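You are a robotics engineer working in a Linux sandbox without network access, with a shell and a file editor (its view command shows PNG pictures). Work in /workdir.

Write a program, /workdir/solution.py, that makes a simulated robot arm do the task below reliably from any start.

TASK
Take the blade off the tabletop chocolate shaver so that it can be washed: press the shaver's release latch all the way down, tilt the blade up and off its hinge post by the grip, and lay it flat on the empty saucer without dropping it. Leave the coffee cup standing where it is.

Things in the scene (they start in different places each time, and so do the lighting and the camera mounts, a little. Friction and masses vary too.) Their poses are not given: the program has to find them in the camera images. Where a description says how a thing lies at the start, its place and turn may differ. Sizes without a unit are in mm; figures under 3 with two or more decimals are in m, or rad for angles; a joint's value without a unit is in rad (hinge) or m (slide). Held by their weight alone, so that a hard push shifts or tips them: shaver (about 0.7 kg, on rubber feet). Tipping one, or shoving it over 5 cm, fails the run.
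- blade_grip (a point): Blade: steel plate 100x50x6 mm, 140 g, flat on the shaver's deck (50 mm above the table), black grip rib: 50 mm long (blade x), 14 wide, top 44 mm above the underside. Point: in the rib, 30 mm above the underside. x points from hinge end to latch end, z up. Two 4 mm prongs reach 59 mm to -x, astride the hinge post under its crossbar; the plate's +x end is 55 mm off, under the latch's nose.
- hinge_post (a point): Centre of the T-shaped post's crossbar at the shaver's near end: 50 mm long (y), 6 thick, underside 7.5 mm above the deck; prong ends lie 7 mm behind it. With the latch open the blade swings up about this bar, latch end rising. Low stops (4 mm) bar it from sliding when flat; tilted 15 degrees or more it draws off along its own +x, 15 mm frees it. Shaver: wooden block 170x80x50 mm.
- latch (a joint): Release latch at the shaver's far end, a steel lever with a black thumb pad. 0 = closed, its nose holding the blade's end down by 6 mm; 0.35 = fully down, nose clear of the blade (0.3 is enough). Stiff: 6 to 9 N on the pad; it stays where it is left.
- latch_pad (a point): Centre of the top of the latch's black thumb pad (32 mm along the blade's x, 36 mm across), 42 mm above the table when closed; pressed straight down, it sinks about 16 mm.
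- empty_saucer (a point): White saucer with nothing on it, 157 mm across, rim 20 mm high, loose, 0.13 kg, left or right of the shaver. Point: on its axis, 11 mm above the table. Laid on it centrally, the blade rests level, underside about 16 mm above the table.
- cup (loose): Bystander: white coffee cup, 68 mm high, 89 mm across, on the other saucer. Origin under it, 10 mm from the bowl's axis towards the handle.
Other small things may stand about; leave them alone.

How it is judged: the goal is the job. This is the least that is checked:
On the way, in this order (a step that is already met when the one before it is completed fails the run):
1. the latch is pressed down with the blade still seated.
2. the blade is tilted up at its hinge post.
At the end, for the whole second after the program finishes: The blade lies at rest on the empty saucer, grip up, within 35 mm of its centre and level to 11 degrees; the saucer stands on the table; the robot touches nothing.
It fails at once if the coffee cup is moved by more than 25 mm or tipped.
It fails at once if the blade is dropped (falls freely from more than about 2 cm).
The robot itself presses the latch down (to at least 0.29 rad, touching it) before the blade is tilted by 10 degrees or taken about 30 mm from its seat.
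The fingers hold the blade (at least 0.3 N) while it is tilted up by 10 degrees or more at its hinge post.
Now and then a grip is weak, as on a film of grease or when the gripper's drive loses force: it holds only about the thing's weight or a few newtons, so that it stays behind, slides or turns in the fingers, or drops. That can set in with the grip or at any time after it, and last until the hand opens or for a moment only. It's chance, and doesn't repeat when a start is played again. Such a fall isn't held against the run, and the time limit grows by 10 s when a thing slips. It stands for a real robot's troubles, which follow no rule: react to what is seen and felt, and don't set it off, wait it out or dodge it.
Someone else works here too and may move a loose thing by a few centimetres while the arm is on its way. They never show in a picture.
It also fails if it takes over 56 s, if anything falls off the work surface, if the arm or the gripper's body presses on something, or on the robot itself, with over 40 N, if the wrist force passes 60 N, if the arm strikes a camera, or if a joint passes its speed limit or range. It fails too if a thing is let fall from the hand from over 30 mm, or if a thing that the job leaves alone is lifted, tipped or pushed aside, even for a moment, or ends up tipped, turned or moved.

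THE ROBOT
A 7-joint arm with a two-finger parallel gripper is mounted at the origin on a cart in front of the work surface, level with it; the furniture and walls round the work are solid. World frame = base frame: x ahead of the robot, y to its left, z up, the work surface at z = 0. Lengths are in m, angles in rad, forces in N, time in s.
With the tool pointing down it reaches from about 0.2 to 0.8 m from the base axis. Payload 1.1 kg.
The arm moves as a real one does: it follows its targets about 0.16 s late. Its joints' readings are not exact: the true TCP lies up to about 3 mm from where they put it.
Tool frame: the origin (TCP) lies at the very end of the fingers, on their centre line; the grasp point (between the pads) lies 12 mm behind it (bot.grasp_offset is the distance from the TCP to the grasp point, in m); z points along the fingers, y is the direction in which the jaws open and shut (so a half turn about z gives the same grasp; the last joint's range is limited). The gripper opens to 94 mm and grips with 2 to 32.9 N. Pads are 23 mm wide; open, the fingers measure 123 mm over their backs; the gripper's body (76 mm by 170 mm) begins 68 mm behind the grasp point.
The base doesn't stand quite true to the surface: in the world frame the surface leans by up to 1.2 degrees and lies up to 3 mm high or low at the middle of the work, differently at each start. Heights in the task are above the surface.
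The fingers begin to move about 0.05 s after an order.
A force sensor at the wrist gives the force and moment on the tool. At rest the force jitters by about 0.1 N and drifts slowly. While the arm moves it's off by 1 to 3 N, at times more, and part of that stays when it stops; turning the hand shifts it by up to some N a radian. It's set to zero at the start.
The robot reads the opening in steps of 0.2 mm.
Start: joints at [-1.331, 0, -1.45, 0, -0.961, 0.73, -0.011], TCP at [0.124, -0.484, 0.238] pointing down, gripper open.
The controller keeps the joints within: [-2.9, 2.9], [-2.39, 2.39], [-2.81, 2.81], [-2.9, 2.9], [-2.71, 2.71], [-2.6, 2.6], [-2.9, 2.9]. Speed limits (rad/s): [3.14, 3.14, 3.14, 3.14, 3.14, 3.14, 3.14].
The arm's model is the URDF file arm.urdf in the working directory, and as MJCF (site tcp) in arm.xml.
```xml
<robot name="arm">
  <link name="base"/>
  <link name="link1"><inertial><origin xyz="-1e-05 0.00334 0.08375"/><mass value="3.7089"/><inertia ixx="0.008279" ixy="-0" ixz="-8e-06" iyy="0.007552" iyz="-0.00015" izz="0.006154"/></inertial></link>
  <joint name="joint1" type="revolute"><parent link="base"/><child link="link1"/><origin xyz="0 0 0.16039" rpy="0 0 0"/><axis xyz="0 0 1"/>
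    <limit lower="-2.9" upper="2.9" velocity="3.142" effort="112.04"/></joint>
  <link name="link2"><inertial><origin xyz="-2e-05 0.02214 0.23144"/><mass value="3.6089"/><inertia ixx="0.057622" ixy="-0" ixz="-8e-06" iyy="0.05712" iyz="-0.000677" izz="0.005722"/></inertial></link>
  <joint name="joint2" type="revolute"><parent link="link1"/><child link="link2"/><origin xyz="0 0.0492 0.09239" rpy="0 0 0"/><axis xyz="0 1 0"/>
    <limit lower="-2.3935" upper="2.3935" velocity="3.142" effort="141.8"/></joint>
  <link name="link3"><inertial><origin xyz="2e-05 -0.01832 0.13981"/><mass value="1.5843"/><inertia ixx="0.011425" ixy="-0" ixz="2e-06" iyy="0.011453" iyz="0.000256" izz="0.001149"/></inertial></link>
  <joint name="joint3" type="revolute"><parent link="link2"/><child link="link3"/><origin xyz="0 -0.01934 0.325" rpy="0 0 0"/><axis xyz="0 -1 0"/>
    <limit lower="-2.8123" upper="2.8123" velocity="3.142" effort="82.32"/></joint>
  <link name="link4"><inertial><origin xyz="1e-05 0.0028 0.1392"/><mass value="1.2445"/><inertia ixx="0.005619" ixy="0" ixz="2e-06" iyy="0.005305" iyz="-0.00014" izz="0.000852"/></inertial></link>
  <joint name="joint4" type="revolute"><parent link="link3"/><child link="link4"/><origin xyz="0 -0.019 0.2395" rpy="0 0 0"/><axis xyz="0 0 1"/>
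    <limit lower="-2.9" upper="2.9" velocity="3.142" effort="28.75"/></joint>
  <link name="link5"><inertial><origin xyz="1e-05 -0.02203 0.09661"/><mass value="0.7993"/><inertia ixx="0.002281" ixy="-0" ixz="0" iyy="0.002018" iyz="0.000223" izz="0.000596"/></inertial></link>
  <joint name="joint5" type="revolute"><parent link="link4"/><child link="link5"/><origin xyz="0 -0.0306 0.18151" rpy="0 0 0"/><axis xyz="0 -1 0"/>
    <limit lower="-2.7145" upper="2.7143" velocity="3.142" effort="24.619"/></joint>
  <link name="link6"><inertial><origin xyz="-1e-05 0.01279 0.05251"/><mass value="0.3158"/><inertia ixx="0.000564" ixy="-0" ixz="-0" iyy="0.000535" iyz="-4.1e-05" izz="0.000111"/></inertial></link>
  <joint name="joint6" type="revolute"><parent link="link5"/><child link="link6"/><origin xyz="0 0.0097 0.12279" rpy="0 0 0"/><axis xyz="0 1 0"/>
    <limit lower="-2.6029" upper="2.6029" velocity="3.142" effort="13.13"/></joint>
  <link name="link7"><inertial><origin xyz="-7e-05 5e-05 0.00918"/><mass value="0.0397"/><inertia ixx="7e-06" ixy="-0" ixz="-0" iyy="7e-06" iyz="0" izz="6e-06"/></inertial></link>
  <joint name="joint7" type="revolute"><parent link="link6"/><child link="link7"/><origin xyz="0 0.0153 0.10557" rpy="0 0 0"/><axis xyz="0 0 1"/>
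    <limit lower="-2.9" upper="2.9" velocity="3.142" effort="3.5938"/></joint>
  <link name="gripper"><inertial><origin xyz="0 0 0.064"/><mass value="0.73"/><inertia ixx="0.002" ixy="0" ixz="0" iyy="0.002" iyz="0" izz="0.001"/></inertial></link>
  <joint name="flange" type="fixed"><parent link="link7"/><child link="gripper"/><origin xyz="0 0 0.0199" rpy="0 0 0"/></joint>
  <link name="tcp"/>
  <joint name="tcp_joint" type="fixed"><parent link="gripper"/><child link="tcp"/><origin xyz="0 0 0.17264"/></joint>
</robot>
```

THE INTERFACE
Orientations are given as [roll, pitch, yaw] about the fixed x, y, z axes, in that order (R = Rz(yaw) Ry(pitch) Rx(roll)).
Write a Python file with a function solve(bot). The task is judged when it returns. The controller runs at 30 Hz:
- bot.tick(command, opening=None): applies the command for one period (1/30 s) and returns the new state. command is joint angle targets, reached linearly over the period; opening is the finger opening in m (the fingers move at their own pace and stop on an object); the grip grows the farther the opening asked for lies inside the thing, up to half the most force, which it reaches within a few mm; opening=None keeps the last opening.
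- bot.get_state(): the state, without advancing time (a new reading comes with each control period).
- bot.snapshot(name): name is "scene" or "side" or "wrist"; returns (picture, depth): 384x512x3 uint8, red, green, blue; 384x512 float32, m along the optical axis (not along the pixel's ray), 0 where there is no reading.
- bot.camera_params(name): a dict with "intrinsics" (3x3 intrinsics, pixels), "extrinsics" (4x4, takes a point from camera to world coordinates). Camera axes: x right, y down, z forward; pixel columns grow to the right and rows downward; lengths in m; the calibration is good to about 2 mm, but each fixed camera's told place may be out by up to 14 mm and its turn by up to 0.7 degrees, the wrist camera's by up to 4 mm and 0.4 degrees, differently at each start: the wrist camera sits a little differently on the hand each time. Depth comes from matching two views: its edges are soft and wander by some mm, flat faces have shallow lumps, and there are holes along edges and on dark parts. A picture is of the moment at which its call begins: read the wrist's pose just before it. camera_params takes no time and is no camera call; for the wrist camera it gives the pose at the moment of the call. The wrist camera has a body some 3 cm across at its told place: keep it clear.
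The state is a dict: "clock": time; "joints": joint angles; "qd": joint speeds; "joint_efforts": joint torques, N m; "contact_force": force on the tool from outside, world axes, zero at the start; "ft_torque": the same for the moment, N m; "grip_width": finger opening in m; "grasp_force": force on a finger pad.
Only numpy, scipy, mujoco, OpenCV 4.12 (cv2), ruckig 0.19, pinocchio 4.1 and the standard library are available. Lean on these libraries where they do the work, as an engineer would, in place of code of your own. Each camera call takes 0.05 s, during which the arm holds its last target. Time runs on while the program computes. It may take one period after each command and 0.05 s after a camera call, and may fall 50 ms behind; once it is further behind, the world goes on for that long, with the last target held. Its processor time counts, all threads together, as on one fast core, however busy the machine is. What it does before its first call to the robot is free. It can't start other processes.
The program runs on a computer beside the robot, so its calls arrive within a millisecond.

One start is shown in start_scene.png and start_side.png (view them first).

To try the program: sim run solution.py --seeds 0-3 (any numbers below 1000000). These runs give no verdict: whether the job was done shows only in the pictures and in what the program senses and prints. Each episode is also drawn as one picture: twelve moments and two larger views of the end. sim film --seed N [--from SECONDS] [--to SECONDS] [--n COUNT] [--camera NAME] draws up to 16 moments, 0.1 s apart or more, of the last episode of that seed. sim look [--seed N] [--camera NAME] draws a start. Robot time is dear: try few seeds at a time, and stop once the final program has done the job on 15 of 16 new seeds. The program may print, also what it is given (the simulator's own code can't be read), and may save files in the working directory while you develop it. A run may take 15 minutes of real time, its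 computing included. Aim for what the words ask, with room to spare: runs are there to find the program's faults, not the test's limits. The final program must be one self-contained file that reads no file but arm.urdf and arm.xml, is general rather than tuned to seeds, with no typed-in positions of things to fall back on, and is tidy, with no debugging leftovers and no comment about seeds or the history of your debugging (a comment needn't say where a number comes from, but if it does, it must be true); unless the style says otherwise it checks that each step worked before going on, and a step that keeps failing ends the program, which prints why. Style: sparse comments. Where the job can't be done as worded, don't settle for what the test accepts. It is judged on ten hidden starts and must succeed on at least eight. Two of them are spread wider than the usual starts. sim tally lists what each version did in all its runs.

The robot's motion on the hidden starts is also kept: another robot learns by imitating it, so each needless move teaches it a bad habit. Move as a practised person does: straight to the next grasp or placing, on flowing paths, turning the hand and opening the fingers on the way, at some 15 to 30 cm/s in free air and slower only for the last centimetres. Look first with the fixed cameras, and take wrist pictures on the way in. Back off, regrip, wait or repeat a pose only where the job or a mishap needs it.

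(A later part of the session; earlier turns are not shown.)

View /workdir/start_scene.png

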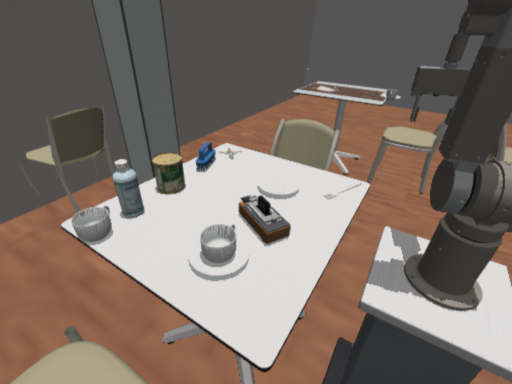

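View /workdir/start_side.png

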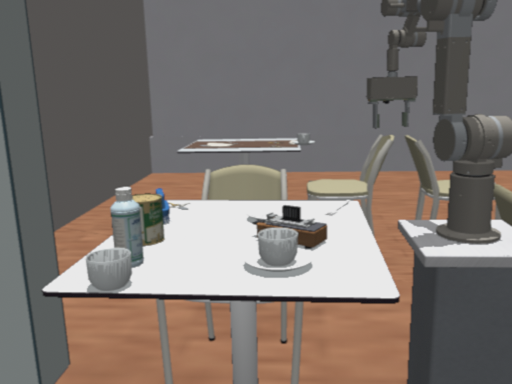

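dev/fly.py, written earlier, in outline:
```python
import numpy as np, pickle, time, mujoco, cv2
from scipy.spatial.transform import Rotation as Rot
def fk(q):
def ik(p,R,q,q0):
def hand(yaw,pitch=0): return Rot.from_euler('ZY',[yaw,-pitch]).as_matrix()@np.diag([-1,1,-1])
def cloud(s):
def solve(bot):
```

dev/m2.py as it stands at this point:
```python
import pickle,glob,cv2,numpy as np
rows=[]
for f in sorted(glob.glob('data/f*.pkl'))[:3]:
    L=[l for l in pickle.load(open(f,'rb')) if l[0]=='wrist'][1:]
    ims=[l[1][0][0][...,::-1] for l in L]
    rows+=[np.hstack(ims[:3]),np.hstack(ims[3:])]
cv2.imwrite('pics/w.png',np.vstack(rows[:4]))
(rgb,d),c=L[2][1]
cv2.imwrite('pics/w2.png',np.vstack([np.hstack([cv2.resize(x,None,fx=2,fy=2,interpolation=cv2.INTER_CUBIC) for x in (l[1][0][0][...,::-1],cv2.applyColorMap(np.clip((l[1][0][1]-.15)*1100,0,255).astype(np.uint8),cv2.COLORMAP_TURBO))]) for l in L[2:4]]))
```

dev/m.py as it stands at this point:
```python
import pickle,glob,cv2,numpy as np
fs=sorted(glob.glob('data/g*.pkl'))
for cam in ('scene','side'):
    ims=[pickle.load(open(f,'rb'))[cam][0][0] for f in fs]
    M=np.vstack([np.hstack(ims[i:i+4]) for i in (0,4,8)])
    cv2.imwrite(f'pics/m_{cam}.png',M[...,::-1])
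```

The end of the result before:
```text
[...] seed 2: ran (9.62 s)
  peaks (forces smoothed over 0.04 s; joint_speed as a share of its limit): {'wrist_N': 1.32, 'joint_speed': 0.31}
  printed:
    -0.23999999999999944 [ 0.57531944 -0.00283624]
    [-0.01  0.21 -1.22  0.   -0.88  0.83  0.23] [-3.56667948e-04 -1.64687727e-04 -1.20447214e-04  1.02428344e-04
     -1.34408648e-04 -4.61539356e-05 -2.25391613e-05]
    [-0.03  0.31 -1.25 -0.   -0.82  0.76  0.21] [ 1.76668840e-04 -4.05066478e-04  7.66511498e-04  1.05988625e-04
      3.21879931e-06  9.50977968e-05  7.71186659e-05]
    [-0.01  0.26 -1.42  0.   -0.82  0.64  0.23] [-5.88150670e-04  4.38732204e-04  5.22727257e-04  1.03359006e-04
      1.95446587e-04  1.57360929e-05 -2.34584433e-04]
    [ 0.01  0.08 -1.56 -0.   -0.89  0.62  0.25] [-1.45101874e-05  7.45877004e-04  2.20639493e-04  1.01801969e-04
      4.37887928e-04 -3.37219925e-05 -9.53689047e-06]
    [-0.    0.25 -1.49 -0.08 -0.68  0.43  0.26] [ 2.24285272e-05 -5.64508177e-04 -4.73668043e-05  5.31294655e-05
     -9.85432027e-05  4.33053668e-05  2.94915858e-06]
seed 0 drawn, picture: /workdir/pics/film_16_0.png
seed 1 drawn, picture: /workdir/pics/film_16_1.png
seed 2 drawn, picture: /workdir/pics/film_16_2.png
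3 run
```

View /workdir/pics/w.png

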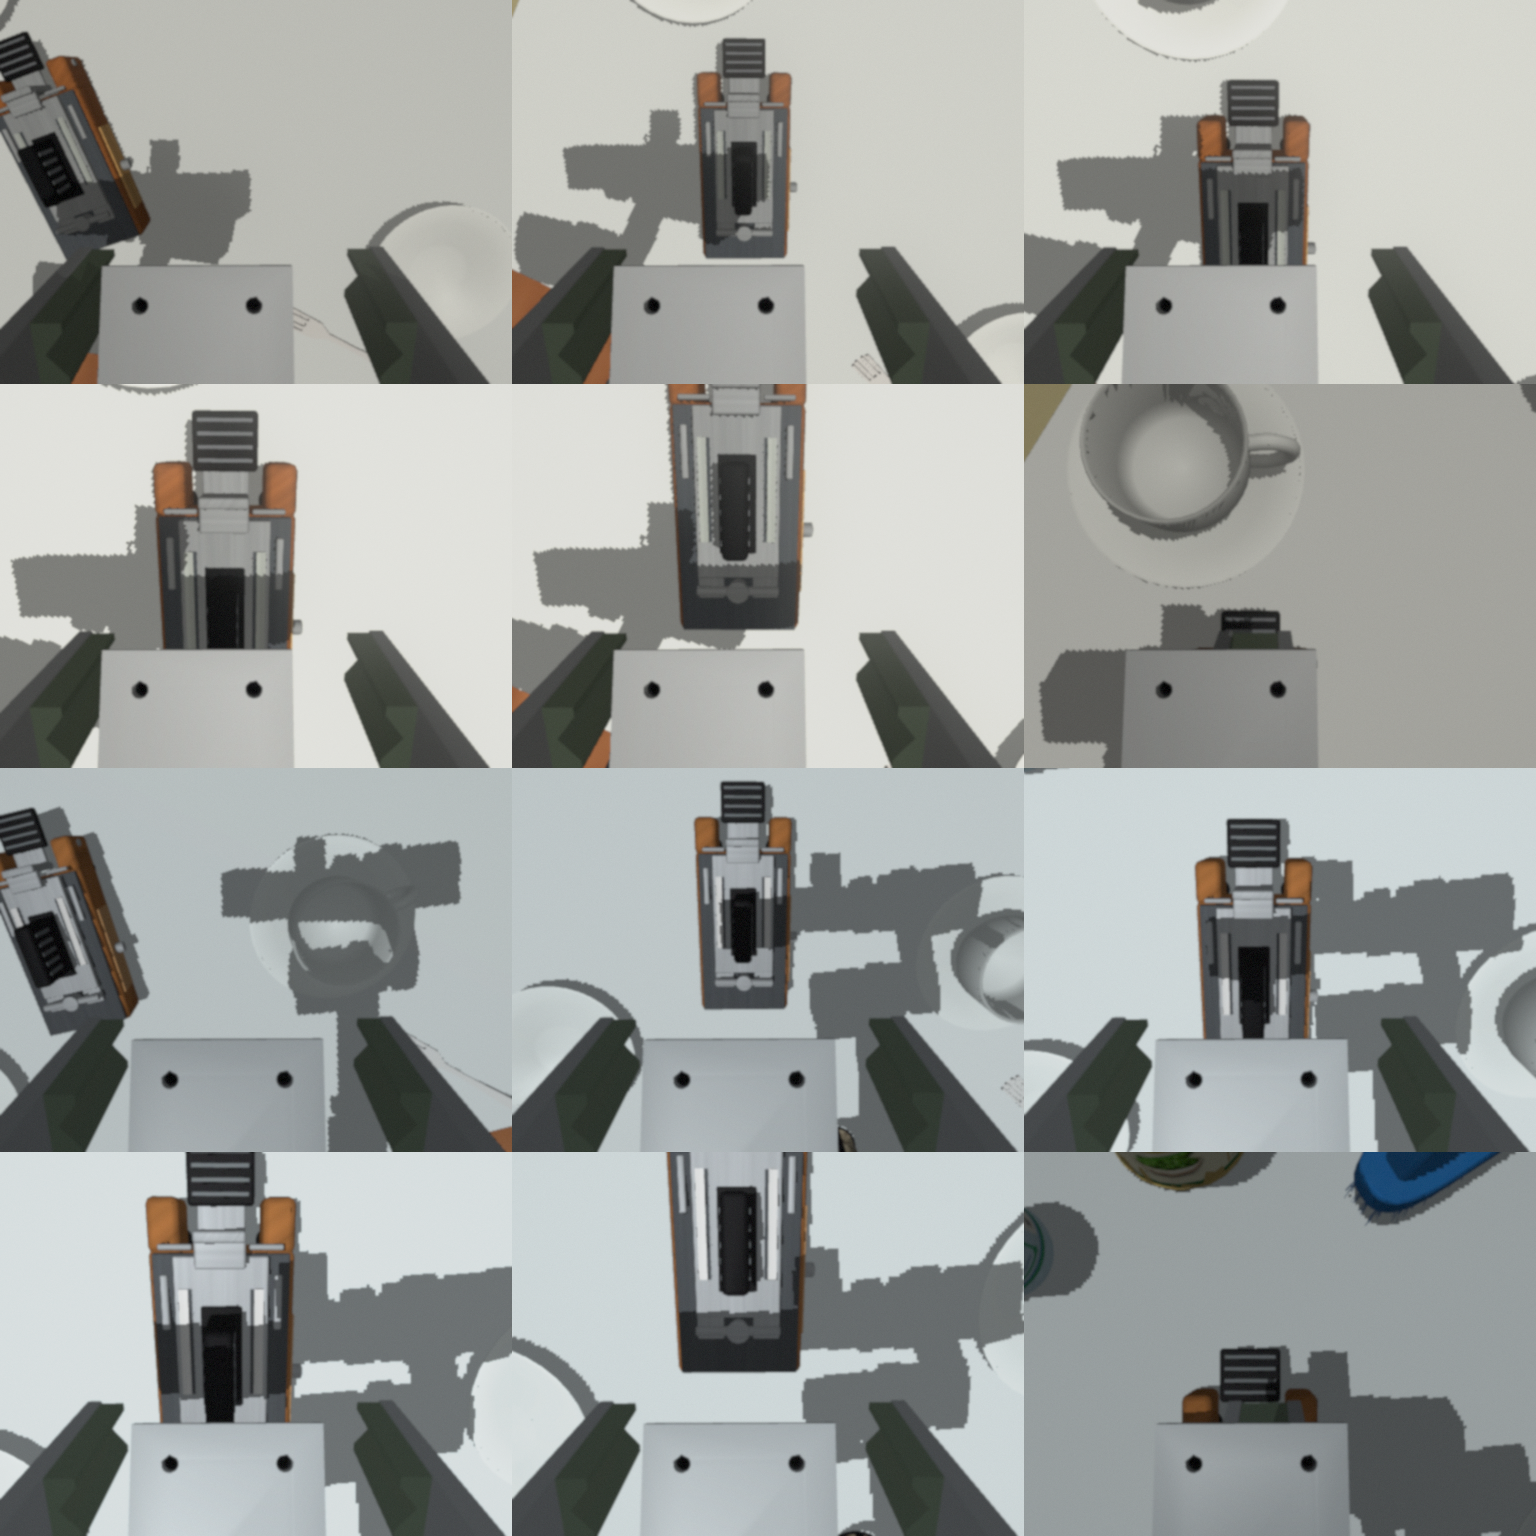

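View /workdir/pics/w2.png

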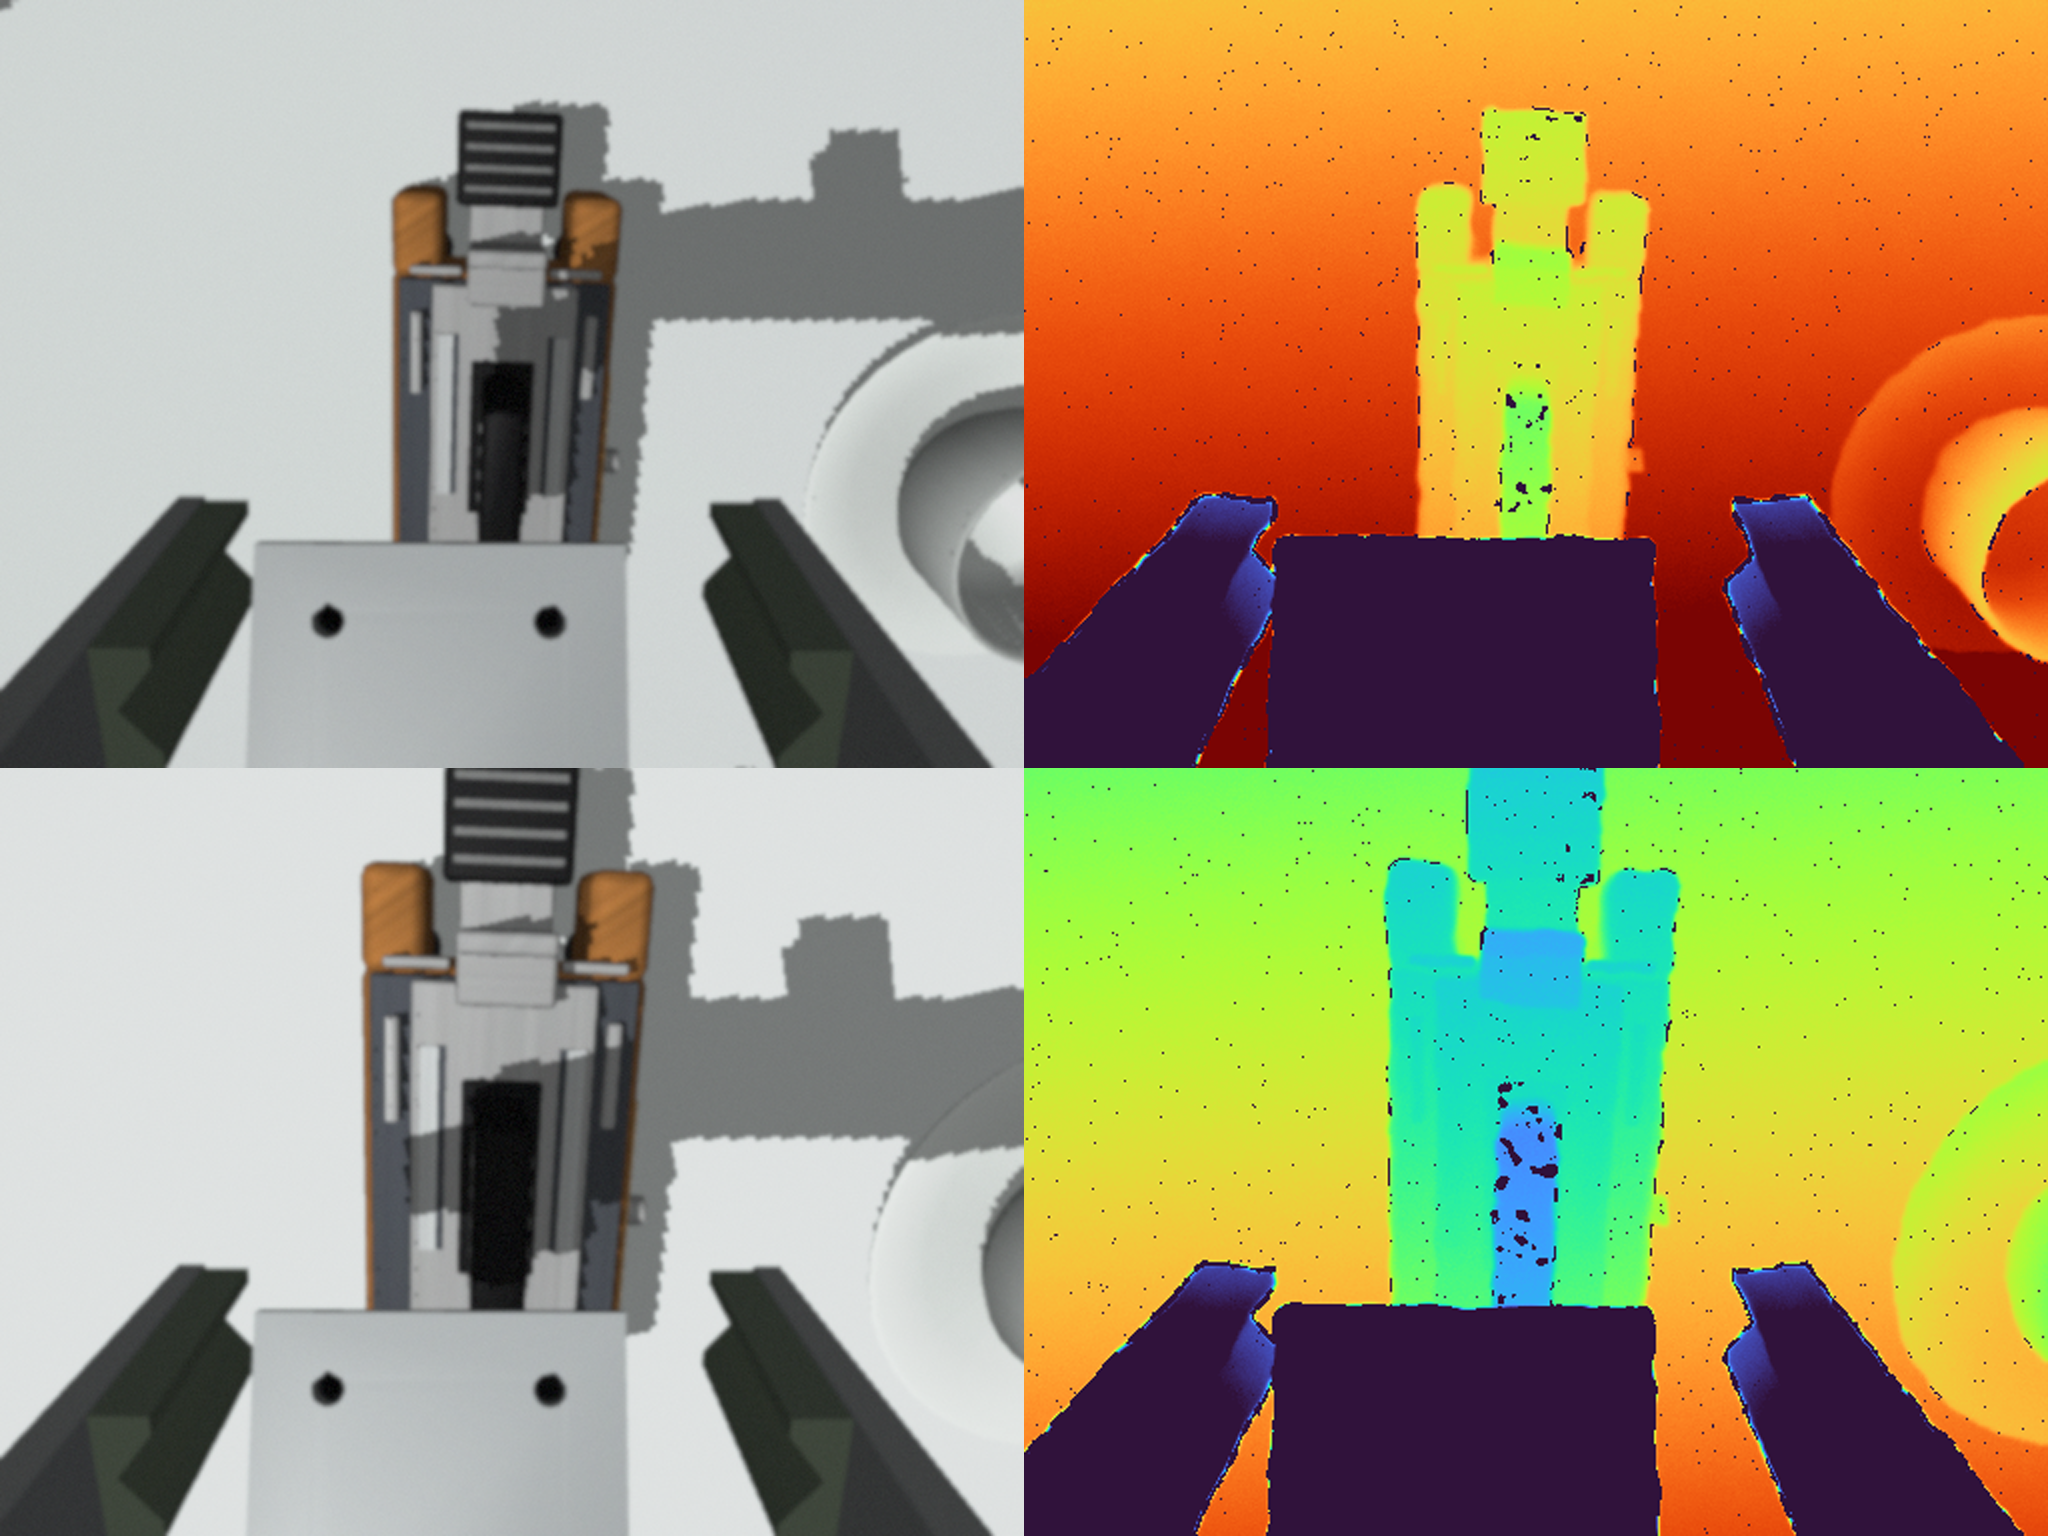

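```bash
cd /workdir; cat > dev/o.py <<'E'
import pickle,glob,cv2,numpy as np,sys
sys.path.insert(0,'dev');from fly import cloud,fk
np.set_printoptions(precision=1,suppress=True,linewidth=220)
out=[]
for f in sorted(glob.glob('data/f*.pkl'))[:3]:
    L=[l for l in pickle.load(open(f,'rb')) if l[0]=='wrist'][1:]
    PP=[];CC=[]
    for l in L[1:5]:
        P,C=cloud(l[1]);m=abs(P[:,2])<.02;Q=P[m]
        for t in(.01,.005,.002,.002):
            co=np.linalg.lstsq(np.c_[Q[:,:2],np.ones(len(Q))],Q[:,2],rcond=None)[0]
            e=P[m][:,2]-P[m][:,:2]@co[:2]-co[2];Q=P[m][abs(e)<t]
        n=np.r_[-co[:2],1];n/=np.linalg.norm(n)
        h=(P-[0,0,co[2]])@n
        p,R=fk(L[3][2]['joints']);x=-R[:,0];x-=n*(x@n);x/=np.linalg.norm(x);y=np.cross(n,x)
        o=p-n*((p-[0,0,co[2]])@n)
        G=np.c_[(P-o)@x,(P-o)@y,h];k=(h>.025)&(h<.105)&(abs(G[:,1])<.06)&(abs(G[:,0])<.15)
        print(co*1000,e[abs(e)<.003].std()*1000,np.percentile(G[k,0],[.2,99.8])*1000,np.percentile(G[k,1],[1,99])*1000, np.median(G[k&(h>.088)],0)*1000)
        PP.append(G[k]);CC.append(C[k])
    G=np.vstack(PP[1:]);C=np.vstack(CC[1:])
    r=cv2.minAreaRect((G[(G[:,2]>.04)&(G[:,0]<.06)&(abs(G[:,0]+.02)>.02),:2]*1000).astype(np.float32));print(r)
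    a=np.radians((r[2]+45)%90-45);G[:,:2]=G[:,:2]@np.array([[np.cos(a),-np.sin(a)],[np.sin(a),np.cos(a)]])
    top=G[G[:,2]>.09];G[:,:2]-=(np.percentile(top[:,:2],1,axis=0)+np.percentile(top[:,:2],99,axis=0))/2
    A=np.zeros((500,1300,3),np.uint8);B=A.copy();S=np.zeros((400,1300,3),np.uint8)
    col=cv2.applyColorMap(np.clip((G[:,2]-.03)/.04*255,0,255).astype(np.uint8)[:,None],cv2.COLORMAP_TURBO)[:,0]
    for i in np.argsort(G[:,2]):
        p=(int(G[i,0]*5000+550),int(250-G[i,1]*5000))
        cv2.circle(A,p,2,C[i][::-1].tolist(),-1);cv2.circle(B,p,2,col[i].tolist(),-1)
        if abs(G[i,1])<.005: cv2.circle(S,(p[0],int(520-G[i,2]*5000)),1,(255,255,255),-1)
        if .017<abs(G[i,1])<.022: cv2.circle(S,(p[0],int(520-G[i,2]*5000)),1,(0,255,0),-1)
        if .029<abs(G[i,1])<.033: cv2.circle(S,(p[0],int(520-G[i,2]*5000)),1,(0,0,255),-1)
    for x in range(-100,150,10):
        for I in(A,B,S): cv2.line(I,(550+x*5,0),(550+x*5,500),(90,90,90),1);cv2.putText(I,str(x),(550+x*5,12),0,.4,(255,255,255))
    for z in range(30,110,10): cv2.line(S,(0,520-z*5),(1300,520-z*5),(90,90,90),1);cv2.putText(S,str(z),(0,520-z*5),0,.4,(255,255,255))
    for y in range(-40,50,10):
        for I in(A,B): cv2.line(I,(0,250-y*5),(1300,250-y*5),(90,90,90),1)
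    out.append(np.vstack([A,B,S]))
cv2.imwrite('pics/o.png',out[1])
E
python dev/o.py
cat > dev/c.py <<'E'
import pickle,glob,cv2,numpy as np
np.set_printoptions(precision=2,suppress=True,linewidth=200)
X=np.array([[-0.0008,0.955,0.2965,-0.0808],[-1,-0.0004,-0.0013,-0.0049],[-0.0011,-0.2965,0.955,-0.1528]])
for f in sorted(glob.glob('data/g*.pkl')):
    D=pickle.load(open(f,'rb'))
    (rgb,d),c=D['wrist'];K=c['intrinsics']
    v,u=np.nonzero((d>0)&(d<.18));z=d[v,u]
    P=np.stack([(u-K[0,2])/K[0,0]*z,(v-K[1,2])/K[1,1]*z,z,z*0+1],1)@X.T*1000
    pl=z<.07;Q=P[pl]
    r=[np.percentile(Q[:,0],1),np.mean(np.percentile(Q[:,1],[2,98])),np.median(Q[Q[:,0]<np.percentile(Q[:,0],1)+10,2])]
    for s in(1,-1):
        F=P[(z>.08)&(P[:,1]*s>30)];T=F[F[:,2]>-25]
        r+=[np.percentile(T[:,0],10),np.median(T[:,1]),np.percentile(F[:,2],99.5)]
    print(np.array(r),K[0])
E
python dev/c.py
```

View /workdir/pics/o.png

```text
[-19.5   2.   10.3] 0.8362520172191519 [-102.1  100.2] [-32.4  47.4] [-8.9  8.  94. ]
[-19.4   2.2  10.4] 0.7574635652837944 [-36.3 149.3] [-32.9  47.9] [ 1.1  7.5 94.1]
[-19.3   2.1  10.3] 0.7192321221152645 [-39.6 100.1] [-33.2  46.4] [ 1.2  6.9 94.1]
[-19.3   2.1  10.1] 0.7319078459280347 [-100.9   55.2] [-32.9  46.8] [-10.    7.5  94.2]
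((-31.608997344970703, -5.918342590332031), (113.08206939697266, 185.1350860595703), 87.55696868896484)
[-1.7 19.6  6.2] 0.8431536946121537 [-85.7 116.1] [-30.8  48.5] [ 7.7  9.7 93.7]
[-1.5 19.5  6. ] 0.7643471445598878 [-37.4 116.6] [-31.7  48.1] [10.2  8.8 93.9]
[-1.4 19.6  5.8] 0.7191587318118461 [-37.9 111. ] [-32.1  47.7] [ 9.8  8.1 93.8]
[-1.6 19.6  5.7] 0.7351603262324096 [-86.9  51.5] [-32.1  47.7] [ 7.3  8.5 93.9]
((-39.23152160644531, 2.9044952392578125), (202.5430908203125, 115.30024719238281), 3.0019116401672363)
[ 2.9 13.5 -0.7] 0.8409490498611918 [-88.  114.7] [-47.   32.8] [ 5.9 -6.1 93.8]
[ 2.8 13.4 -0.8] 0.7678619530106118 [-42.  114.1] [-47.2  32. ] [ 6.7 -5.5 93.8]
[ 2.9 13.4 -1.1] 0.7228295710870167 [-42.6 111.3] [-47.3  32.3] [ 5.3 -6.  93.8]
[ 2.7 13.5 -1.1] 0.7377934781683585 [-87.5  53.2] [-47.2  33. ] [ 3.7 -6.  93.9]
((-35.86878967285156, -10.634769439697266), (193.90292358398438, 94.48152160644531), 1.6538619995117188)
[ -52.45   -1.95 -103.14   -9.34   48.75   -0.15   -9.51  -52.28   -0.21] [412.16   0.   249.08]
[ -51.43   -0.75 -101.55   -8.47   49.44    0.11   -8.44  -51.55    0.03] [412.16   0.   249.08]
[ -54.64   -0.65 -103.27  -11.2    50.32    0.11  -11.43  -51.43   -0.01] [412.16   0.   249.08]
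[ -52.83    2.38 -102.39   -9.67   53.84    0.5    -9.74  -48.4     1.6 ] [412.16   0.   249.08]
[-54.87  -0.31 -98.64 -11.59  50.25   3.34 -12.1  -51.03   3.  ] [412.16   0.   249.08]
[ -56.86   -1.36 -100.13  -14.27   49.2     1.6   -14.05  -51.97    2.32] [412.16   0.   249.08]
[ -54.44    1.08 -102.69  -11.     52.09   -1.26  -11.53  -49.98    1.11] [412.16   0.   249.08]
[ -54.38   -1.64 -104.59  -11.1    49.16   -1.55  -11.19  -52.47   -0.63] [412.16   0.   249.08]
[ -53.41    1.24 -102.62  -10.41   52.38    0.33  -10.04  -49.75    1.49] [412.16   0.   249.08]
[ -54.14   -1.79 -103.15  -11.58   48.55    0.56  -11.6   -52.64    0.62] [412.16   0.   249.08]
[ -51.91    1.97 -100.14   -8.8    53.15    2.67   -9.26  -48.48    1.01] [412.16   0.   249.08]
[ -51.22   -0.99 -100.51   -8.1    49.03    2.06   -8.26  -52.21    0.33] [412.16   0.   249.08]
```

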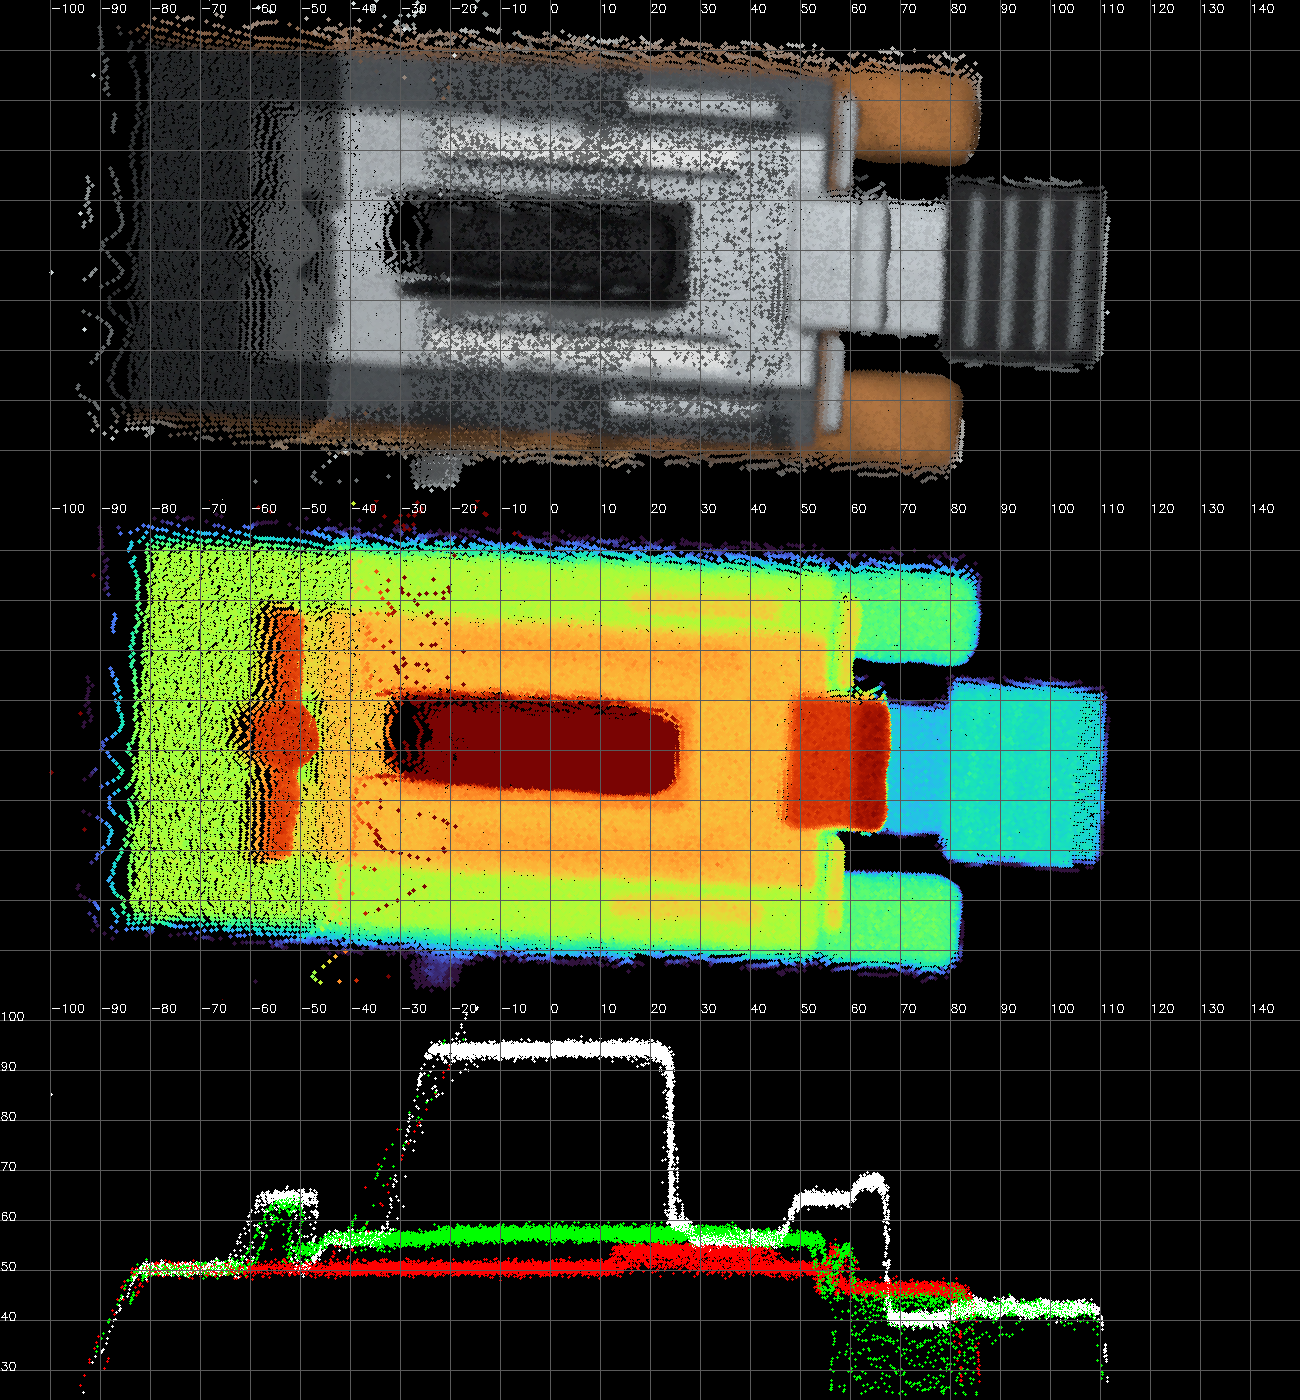

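```bash
cd /workdir; cat > dev/p1.py <<'E'
"""Take the blade off the chocolate shaver and lay it on the empty saucer."""
import time

import cv2
import mujoco
import numpy as np
import ruckig
from scipy.optimize import least_squares
from scipy.spatial.transform import Rotation

cv2.setNumThreads(1)
MM = 1e-3
DT = 1 / 30


def boxes(*rows):
    """Rows of (x0, x1, y0, y1, z0, z1) in mm -> centres and half sizes in m."""
    b = np.array(rows, float).reshape(-1, 3, 2) * MM
    return b.mean(2), (b[..., 1] - b[..., 0]) / 2


# Blade frame: on the underside below the grip. Shaver frame: on the table below the seated grip.
BLADE_PARTS = [(-45, 55, -25, 25, 0, 6.3), (-25, 25, -7, 7, 6, 44)]
BODY_PARTS = [(-85, 59, -40, 40, 3, 50), (59, 85, 21, 40, 3, 46), (59, 85, -40, -21, 3, 46),
              (-55, -49, -25, 25, 57.5, 63.5)]
LATCH_PARTS = [(49, 62, -13, 13, 57, 64), (62, 68, -13, 13, 38, 68), (68, 80, -13, 13, 35, 40),
               (80, 112, -18, 18, 36, 42)]
SEATED_PARTS = [(*b[:4], b[4] + 50, b[5] + 50) for b in BLADE_PARTS]
BLADE = boxes(*BLADE_PARTS)
BODY = boxes(*BODY_PARTS)
SHAVER = boxes(*BODY_PARTS, *SEATED_PARTS, *LATCH_PARTS)
SHAVER_OPEN = boxes(*BODY_PARTS, *SEATED_PARTS)
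SAUCER_R = np.array([0, 30, 45, 62, 75, 78.5]) * MM
SAUCER_Z = np.array([6, 7, 10.5, 16, 20, 19]) * MM


def frame(xyz=(0, 0, 0), yaw=0.0, pitch=0.0, roll=0.0):
    T = np.eye(4)
    T[:3, :3] = Rotation.from_euler("ZYX", [yaw, pitch, roll]).as_matrix()
    T[:3, 3] = xyz
    return T


def coords(T):
    return np.r_[T[:3, 3], Rotation.from_matrix(T[:3, :3]).as_euler("ZYX")]


def apply(T, p):
    return np.asarray(p) @ T[:3, :3].T + T[:3, 3]


def local(T, p):
    return (np.asarray(p) - T[:3, 3]) @ T[:3, :3]


def yaw_of(T):
    return np.arctan2(T[1, 0], T[0, 0])


def thin(p, n):
    return p[np.linspace(0, len(p) - 1, min(n, len(p))).astype(int)]


def box_distance(model, p):
    d = np.abs(p.T[:, None] - model[0].T[..., None]) - model[1].T[..., None]
    return (np.sqrt((np.maximum(d, 0) ** 2).sum(0)) + np.minimum(d.max(0), 0)).min(0)


def saucer_distance(p):
    r = np.hypot(p[:, 0], p[:, 1])
    dz = p[:, 2] - np.interp(r, SAUCER_R, SAUCER_Z)
    return np.hypot(dz, np.maximum(r - SAUCER_R[-1], 0))


class View:
    """One picture as a point cloud in the world. `idle` is called between slices of work."""

    def __init__(self, rgb, depth, K, pose, idle=lambda: None):
        self.depth, self.K, self.pose, self.idle = depth, K, pose, idle
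        k = np.ones((3, 3), np.uint8)
        spread = cv2.dilate(depth, k) - cv2.erode(np.where(depth > 0, depth, 9).astype(np.float32), k)
        good = (depth > 0) & (depth < 2) & (spread < 12 * depth / K[0, 0])
        step = 2 if np.median(depth[::8, ::8]) < 0.6 else 1
        v, u = np.nonzero(good[::step, ::step])
        v, u = v * step, u * step
        z = depth[v, u]
        self.points = apply(pose, np.c_[(u - K[0, 2]) * z / K[0, 0], (v - K[1, 2]) * z / K[1, 1], z])
        self.colour = rgb[v, u]
        self.noise = 0.001 + 0.002 * np.median(z) ** 2 if len(z) else 0.001
        idle()

    def keep(self, mask):
        self.points, self.colour = self.points[mask], self.colour[mask]

    def level(self, prior=np.eye(4)):
        """Fit the table top; `table` becomes its frame and `flat` the cloud in that frame."""
        p = self.points
        self.keep((p[:, 0] > 0.17) & (np.hypot(p[:, 0], p[:, 1]) < 1.1) & (p[:, 2] > -0.05) & (p[:, 2] < 0.35))
        p = thin(self.points[self.points[:, 2] < 0.04], 4000)
        self.table = prior
        if len(p) > 300:
            h = local(prior, p)[:, 2]
            count, edges = np.histogram(h, np.arange(-0.04, 0.04, 0.002))
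            error = h - edges[np.convolve(count, [1, 2, 1], "same").argmax()] - 0.001
            A = np.c_[p[:, :2], np.ones(len(p))]
            for band in (4, 4, 3, 3, 2, 2):
                near = np.abs(error) < band * self.noise
                a, b, c = np.linalg.lstsq(A[near], p[near, 2], rcond=None)[0]
                error = p[:, 2] - A @ (a, b, c)
            if np.hypot(a, b) < 0.05:
                self.table = frame((0, 0, c), 0, -np.arctan(a), np.arctan(b))
        self.flat = local(self.table, self.points)
        self.idle()
        return self

    def heights(self, centre, reach, cell):
        """Top-down map of the highest point in each cell (-1 if unseen), and the cells' x and y."""
        n = int(reach / cell)
        ij = np.round((self.flat[:, :2] - centre) / cell).astype(int) + n
        ok = ((ij >= 0) & (ij <= 2 * n)).all(1)
        h = np.full((2 * n + 1, 2 * n + 1), -1.0, np.float32)
        np.maximum.at(h, (ij[ok, 0], ij[ok, 1]), self.flat[ok, 2].astype(np.float32))
        return h, centre[0] + np.arange(-n, n + 1) * cell, centre[1] + np.arange(-n, n + 1) * cell

    def fit(self, distance, points, pose, free, bands=(3, 1)):
        """Slide `pose` along its `free` coordinates until the model lies on the points."""
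        def moved(x):
            d = np.zeros(6)
            d[free] = x
            return pose @ frame(d[:3] * MM, *(d[3:] / 60))

        def residual(x):
            self.idle()
            return distance(local(moved(x), points)) / self.noise

        x = np.zeros(len(free))
        for band in bands:
            x = least_squares(residual, x, loss="cauchy", f_scale=band, x_scale=3.0, ftol=1e-4, max_nfev=12).x
        return moved(x)


def correlate(image, kernel):
    return cv2.filter2D(image.astype(np.float32), -1, kernel.astype(np.float32), borderType=cv2.BORDER_CONSTANT)


def search_area(near):
    return (np.array([0.55, 0.0]), 0.55) if near is None else (near[:2, 3], 0.2)


def find_shaver(view, near=None):
    """Pose of the shaver with its latch closed, or None. The latch end is the far one."""
    cell = 0.005
    h, xs, ys = view.heights(*search_area(near), cell)
    evidence = 1.0 * ((h > 0.036) & (h < 0.07)) - 1.0 * ((h > -1) & (h < 0.025)) - 1.0 * (h > 0.1)
    gx, gy = np.mgrid[-26:27, -26:27] * cell
    yaws = np.arange(-80, 81, 8) if near is None else np.degrees(yaw_of(near)) + np.arange(-24, 25, 6)
    best = (-np.inf,)
    for yaw in np.radians(yaws):
        x, y = gx * np.cos(yaw) + gy * np.sin(yaw), np.abs(gy * np.cos(yaw) - gx * np.sin(yaw))
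        outside = np.minimum(np.maximum(np.abs(x) - 0.085, y - 0.04), np.maximum(np.abs(x - 0.09) - 0.022, y - 0.018))
        score = correlate(evidence, (outside < 0) - 0.4 * ((outside > 0.002) & (outside < 0.015)))
        i, j = np.unravel_index(score.argmax(), score.shape)
        best = max(best, (score[i, j], xs[i], ys[j], yaw))
        view.idle()
    return refine_shaver(view, view.table @ frame((best[1], best[2], 0), best[3]), SHAVER)


def refine_shaver(view, pose, model):
    pose = view.table @ frame((*local(view.table, pose[:3, 3])[:2], 0), yaw_of(pose))
    p = local(pose, view.points)
    pick = (np.abs(p[:, 0] - 0.013) < 0.115) & (np.abs(p[:, 1]) < 0.055) & (p[:, 2] > 0.015) & (p[:, 2] < 0.1)
    if model is not SHAVER:
        pick &= (p[:, 0] < 0.045) | (np.abs(p[:, 1]) > 0.02)
    points = thin(view.points[pick], 2000)
    if len(points) < 200:
        return None
    pose = view.fit(lambda q: box_distance(model, q), points, pose, [0, 1, 3])
    on_model = np.abs(box_distance(model, local(pose, points))) < 2.5 * view.noise
    view.q=on_model.mean(),len(points)
    return pose if on_model.mean() > 0.6 else None


def find_saucer(view, near=None):
    """Pose of a saucer with nothing tall on it, or None."""
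    cell = 0.005
    h, xs, ys = view.heights(*search_area(near), cell)
    r = np.hypot(*np.mgrid[-20:21, -20:21]) * cell
    seen, rim, tall = h > -1, (h > 0.011) & (h < 0.027), h > 0.035
    score = (correlate(2.0 * rim - seen, (r > 0.056) & (r < 0.078))
             + correlate(0.5 * ((h > 0.003) & (h < 0.016)) - 0.2 * seen - 3.0 * tall, r < 0.05)
             - correlate(rim, (r > 0.084) & (r < 0.1)))
    view.idle()
    i, j = np.unravel_index(score.argmax(), score.shape)
    pose = view.table @ frame((xs[i], ys[j], 0))
    p = local(pose, view.points)
    points = thin(view.points[(np.hypot(p[:, 0], p[:, 1]) < 0.088) & (p[:, 2] > 0.008) & (p[:, 2] < 0.026)], 1000)
    if score[i, j] < 40 or len(points) < 60:
        return None
    pose = view.fit(saucer_distance, points, pose, [0, 1], bands=(1,))
    view.q=score[i,j],np.mean(saucer_distance(local(pose, points)) < 2.5 * view.noise)
    return pose if np.mean(saucer_distance(local(pose, points)) < 2.5 * view.noise) > 0.6 else None
E
cat > dev/t1.py <<'E'
import sys,pickle,glob;sys.path.insert(0,'dev')
from p1 import *
from fly import fk
np.set_printoptions(precision=1,suppress=True,linewidth=200)
def V(s): return View(*s[0],s[1]['intrinsics'],s[1]['extrinsics'])
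def sh(T): return None if T is None else coords(T)[:4]*[1e3,1e3,1e3,57.3]
prof=[]
for f in sorted(glob.glob('data/g*.pkl')):
    D=pickle.load(open(f,'rb'))
    for c in('scene','side'):
        t=time.process_time();v=V(D[c]).level();v.q=0;a=find_shaver(v);q=v.q;b=find_saucer(v)
        print(c,sh(a),np.array(q)*100,sh(b),np.array(v.q)*[1,100],round(time.process_time()-t,3),round(v.noise,4))
        if c=='scene' and b[1,3]>.1: prof.append(local(b,v.points))
p=np.vstack(prof);r=np.hypot(p[:,0],p[:,1])*1000
print([(k,round(float(np.median(p[abs(r-k)<2,2])*1000),1)) for k in range(2,90,4)])
for f in sorted(glob.glob('data/f*.pkl')):
    L=pickle.load(open(f,'rb'));v0=V(L[0][1]).level();a=find_shaver(v0);print('scene',sh(a))
    for l in L[3:9]:
        t=time.process_time();v=V(l[1]);v.keep(v.points[:,2]<fk(l[2]['joints'])[0][2]-.01);v.level(v0.table);v.q=0;b=find_shaver(v,a)
        print(sh(b),v.q,round(time.process_time()-t,3),abs(l[2]['qd']).max().round(2))
E
OMP_NUM_THREADS=1 python dev/t1.py
```

```text
scene [604.3  38.    3.1  -4.8] [    99.1 121300. ] [472.9 243.5   8.2   0. ] [431.   95.6] 0.182 0.0025
side [616.1  41.9 -15.2  -4.5] [    99.7 135800. ] [480.4 245.6 -11.1  -0. ] [243.3  99.5] 0.147 0.0041
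scene [577.2  -3.1 -14.6 -15.1] [    99.6 106400. ] [606.7 311.7  -7.    0. ] [426.7  95.4] 0.169 0.0025
side [593.8  -0.1 -12.5 -15. ] [    99.8 125600. ] [620.  310.8  -6.2   0. ] [250.5 100. ] 0.179 0.0041
scene [596.5  70.3   1.2  -4.7] [    99.8 119100. ] [588.  310.9   1.2   0. ] [427.4  95.9] 0.183 0.0026
side [593.9  66.9  11.5  -5.4] [    99.9 139800. ] [581.6 297.1  10.    0. ] [267.4  99.5] 0.216 0.0041
scene [487.  147.4  -7.6  30.2] [    99.7 179300. ] [ 428.2 -235.1   -8.6    0. ] [257.9  97.3] 0.216 0.0028
side [476.7 140.9  -2.6  29.5] [    99.9 162700. ] [ 413.7 -239.7    0.3   -0. ] [84.9 98.4] 0.211 0.0042
scene [548.2 -43.    9.9 -20.3] [   99.8 99500. ] [ 574.4 -234.7   10.6    0. ] [192.7  93. ] 0.183 0.0027
side [557.5 -56.8 -12.9 -20.1] [    99.5 118600. ] None [     1. 118600.] 0.191 0.0042
scene [574.2 -36.4   3.  -21.7] [   99.7 96900. ] [588.9 249.4   6.2   0. ] [434.2  97.2] 0.176 0.0028
side [564.1 -34.5  -4.3 -22.2] [    99.6 115100. ] [580.1 249.5   1.3   0. ] [233.8 100. ] 0.167 0.0042
scene [589.2  40.4  -3.8  -9.6] [    99.7 119300. ] [ 564.3 -306.   -10.5    0. ] [127.1  90.2] 0.242 0.0026
side [603.2  45.6   2.9  -9.6] [    99.5 135900. ] None [     1. 135900.] 0.25 0.004
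scene [559.3  40.4   8.3 -10.4] [   100. 119600.] [582.3 264.3   9.    0. ] [432.5  96.6] 0.219 0.0028
side [539.7  48.1   7.3  -9.2] [    99.9 142200. ] [567.2 271.2   7.6  -0. ] [219.3  99.9] 0.268 0.0041
scene [533.3  63.7   6.8  10.7] [    99.8 131100. ] [493.6 286.1   4.5   0. ] [442.5  96.7] 0.239 0.0028
side [513.8  56.9  11.1  11.4] [    99.9 141100. ] [473.7 280.7   9.6   0. ] [239.2  99.6] 0.231 0.0042
scene [589.3 117.4  -4.6   0.8] [    99.8 139800. ] [401.4 253.2  -2.7   0. ] [432.5  97.2] 0.238 0.0027
side [599.5 123.1 -26.    0.4] [    99.7 155700. ] [417.7 250.1 -22.2  -0. ] [272.9  99.6] 0.211 0.004
scene [611.  -27.2   3.5  -8. ] [   99.8 96100. ] [ 408.  -237.5    2.6    0. ] [226.7  95.3] 0.196 0.0027
side [616.1 -22.   -8.7  -7.2] [    99.6 112500. ] None [     1. 112500.] 0.203 0.0042
scene [605.  106.   -4.6 -25.4] [    99.8 107800. ] [ 529.7 -276.    -0.4    0. ] [157.9  95. ] 0.153 0.0028
side [632.8 109.1   3.1 -24.8] [    99.6 122900. ] None [     1. 122900.] 0.244 0.004
[(2, 4.4), (6, 4.5), (10, 4.5), (14, 4.6), (18, 4.6), (22, 4.6), (26, 4.7), (30, 5.6), (34, 6.8), (38, 7.8), (42, 8.7), (46, 9.5), (50, 10.4), (54, 11.4), (58, 12.9), (62, 14.5), (66, 15.9), (70, 16.8), (74, 16.8), (78, 1.9), (82, 0.3), (86, 0.1)]
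scene [486.8 147.3  -7.6  30.1]
[476.6 153.3   2.   29.6] (np.float64(0.9765), 2000) 0.151 0.9
[475.5 151.6   1.3  28.1] (np.float64(0.9735), 2000) 0.19 0.0
[475.9 152.    1.5  31. ] (np.float64(0.9565), 2000) 0.151 0.0
[476.2 152.    1.5  30.9] (np.float64(0.954), 2000) 0.118 0.01
[475.6 150.9   1.3  28.4] (np.float64(0.9565), 2000) 0.22 0.0
[474.4 152.    1.3  30.5] (np.float64(0.9126637554585153), 229) 0.059 0.0
scene [604.4  38.    3.1  -4.8]
[610.3  48.    7.4  -4.4] (np.float64(0.9745), 2000) 0.131 0.77
[609.7  48.4   6.1  -5.5] (np.float64(0.9765), 2000) 0.132 0.0
[610.4  47.8   6.1  -4. ] (np.float64(0.9685), 2000) 0.13 0.01
[610.2  47.6   5.9  -4.2] (np.float64(0.961), 2000) 0.137 0.02
[609.4  48.5   5.7  -5. ] (np.float64(0.968), 2000) 0.196 0.0
[609.   49.2   5.4  -5. ] (np.float64(0.9942594718714122), 871) 0.075 0.0
scene [577.2  -3.3 -14.6 -15.1]
[577.6  -8.1   0.7 -15.8] (np.float64(0.9755), 2000) 0.226 0.73
[576.8  -7.8   0.8 -15.4] (np.float64(0.982), 2000) 0.127 0.0
[577.7  -7.3   0.7 -14.6] (np.float64(0.972), 2000) 0.139 0.0
[577.4  -7.7   0.5 -15.1] (np.float64(0.968), 2000) 0.174 0.01
[576.   -7.2   0.4 -13.2] (np.float64(0.9655), 2000) 0.152 0.0
[575.8  -9.   -0.3 -16. ] (np.float64(0.9962453066332916), 799) 0.09 0.0
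```

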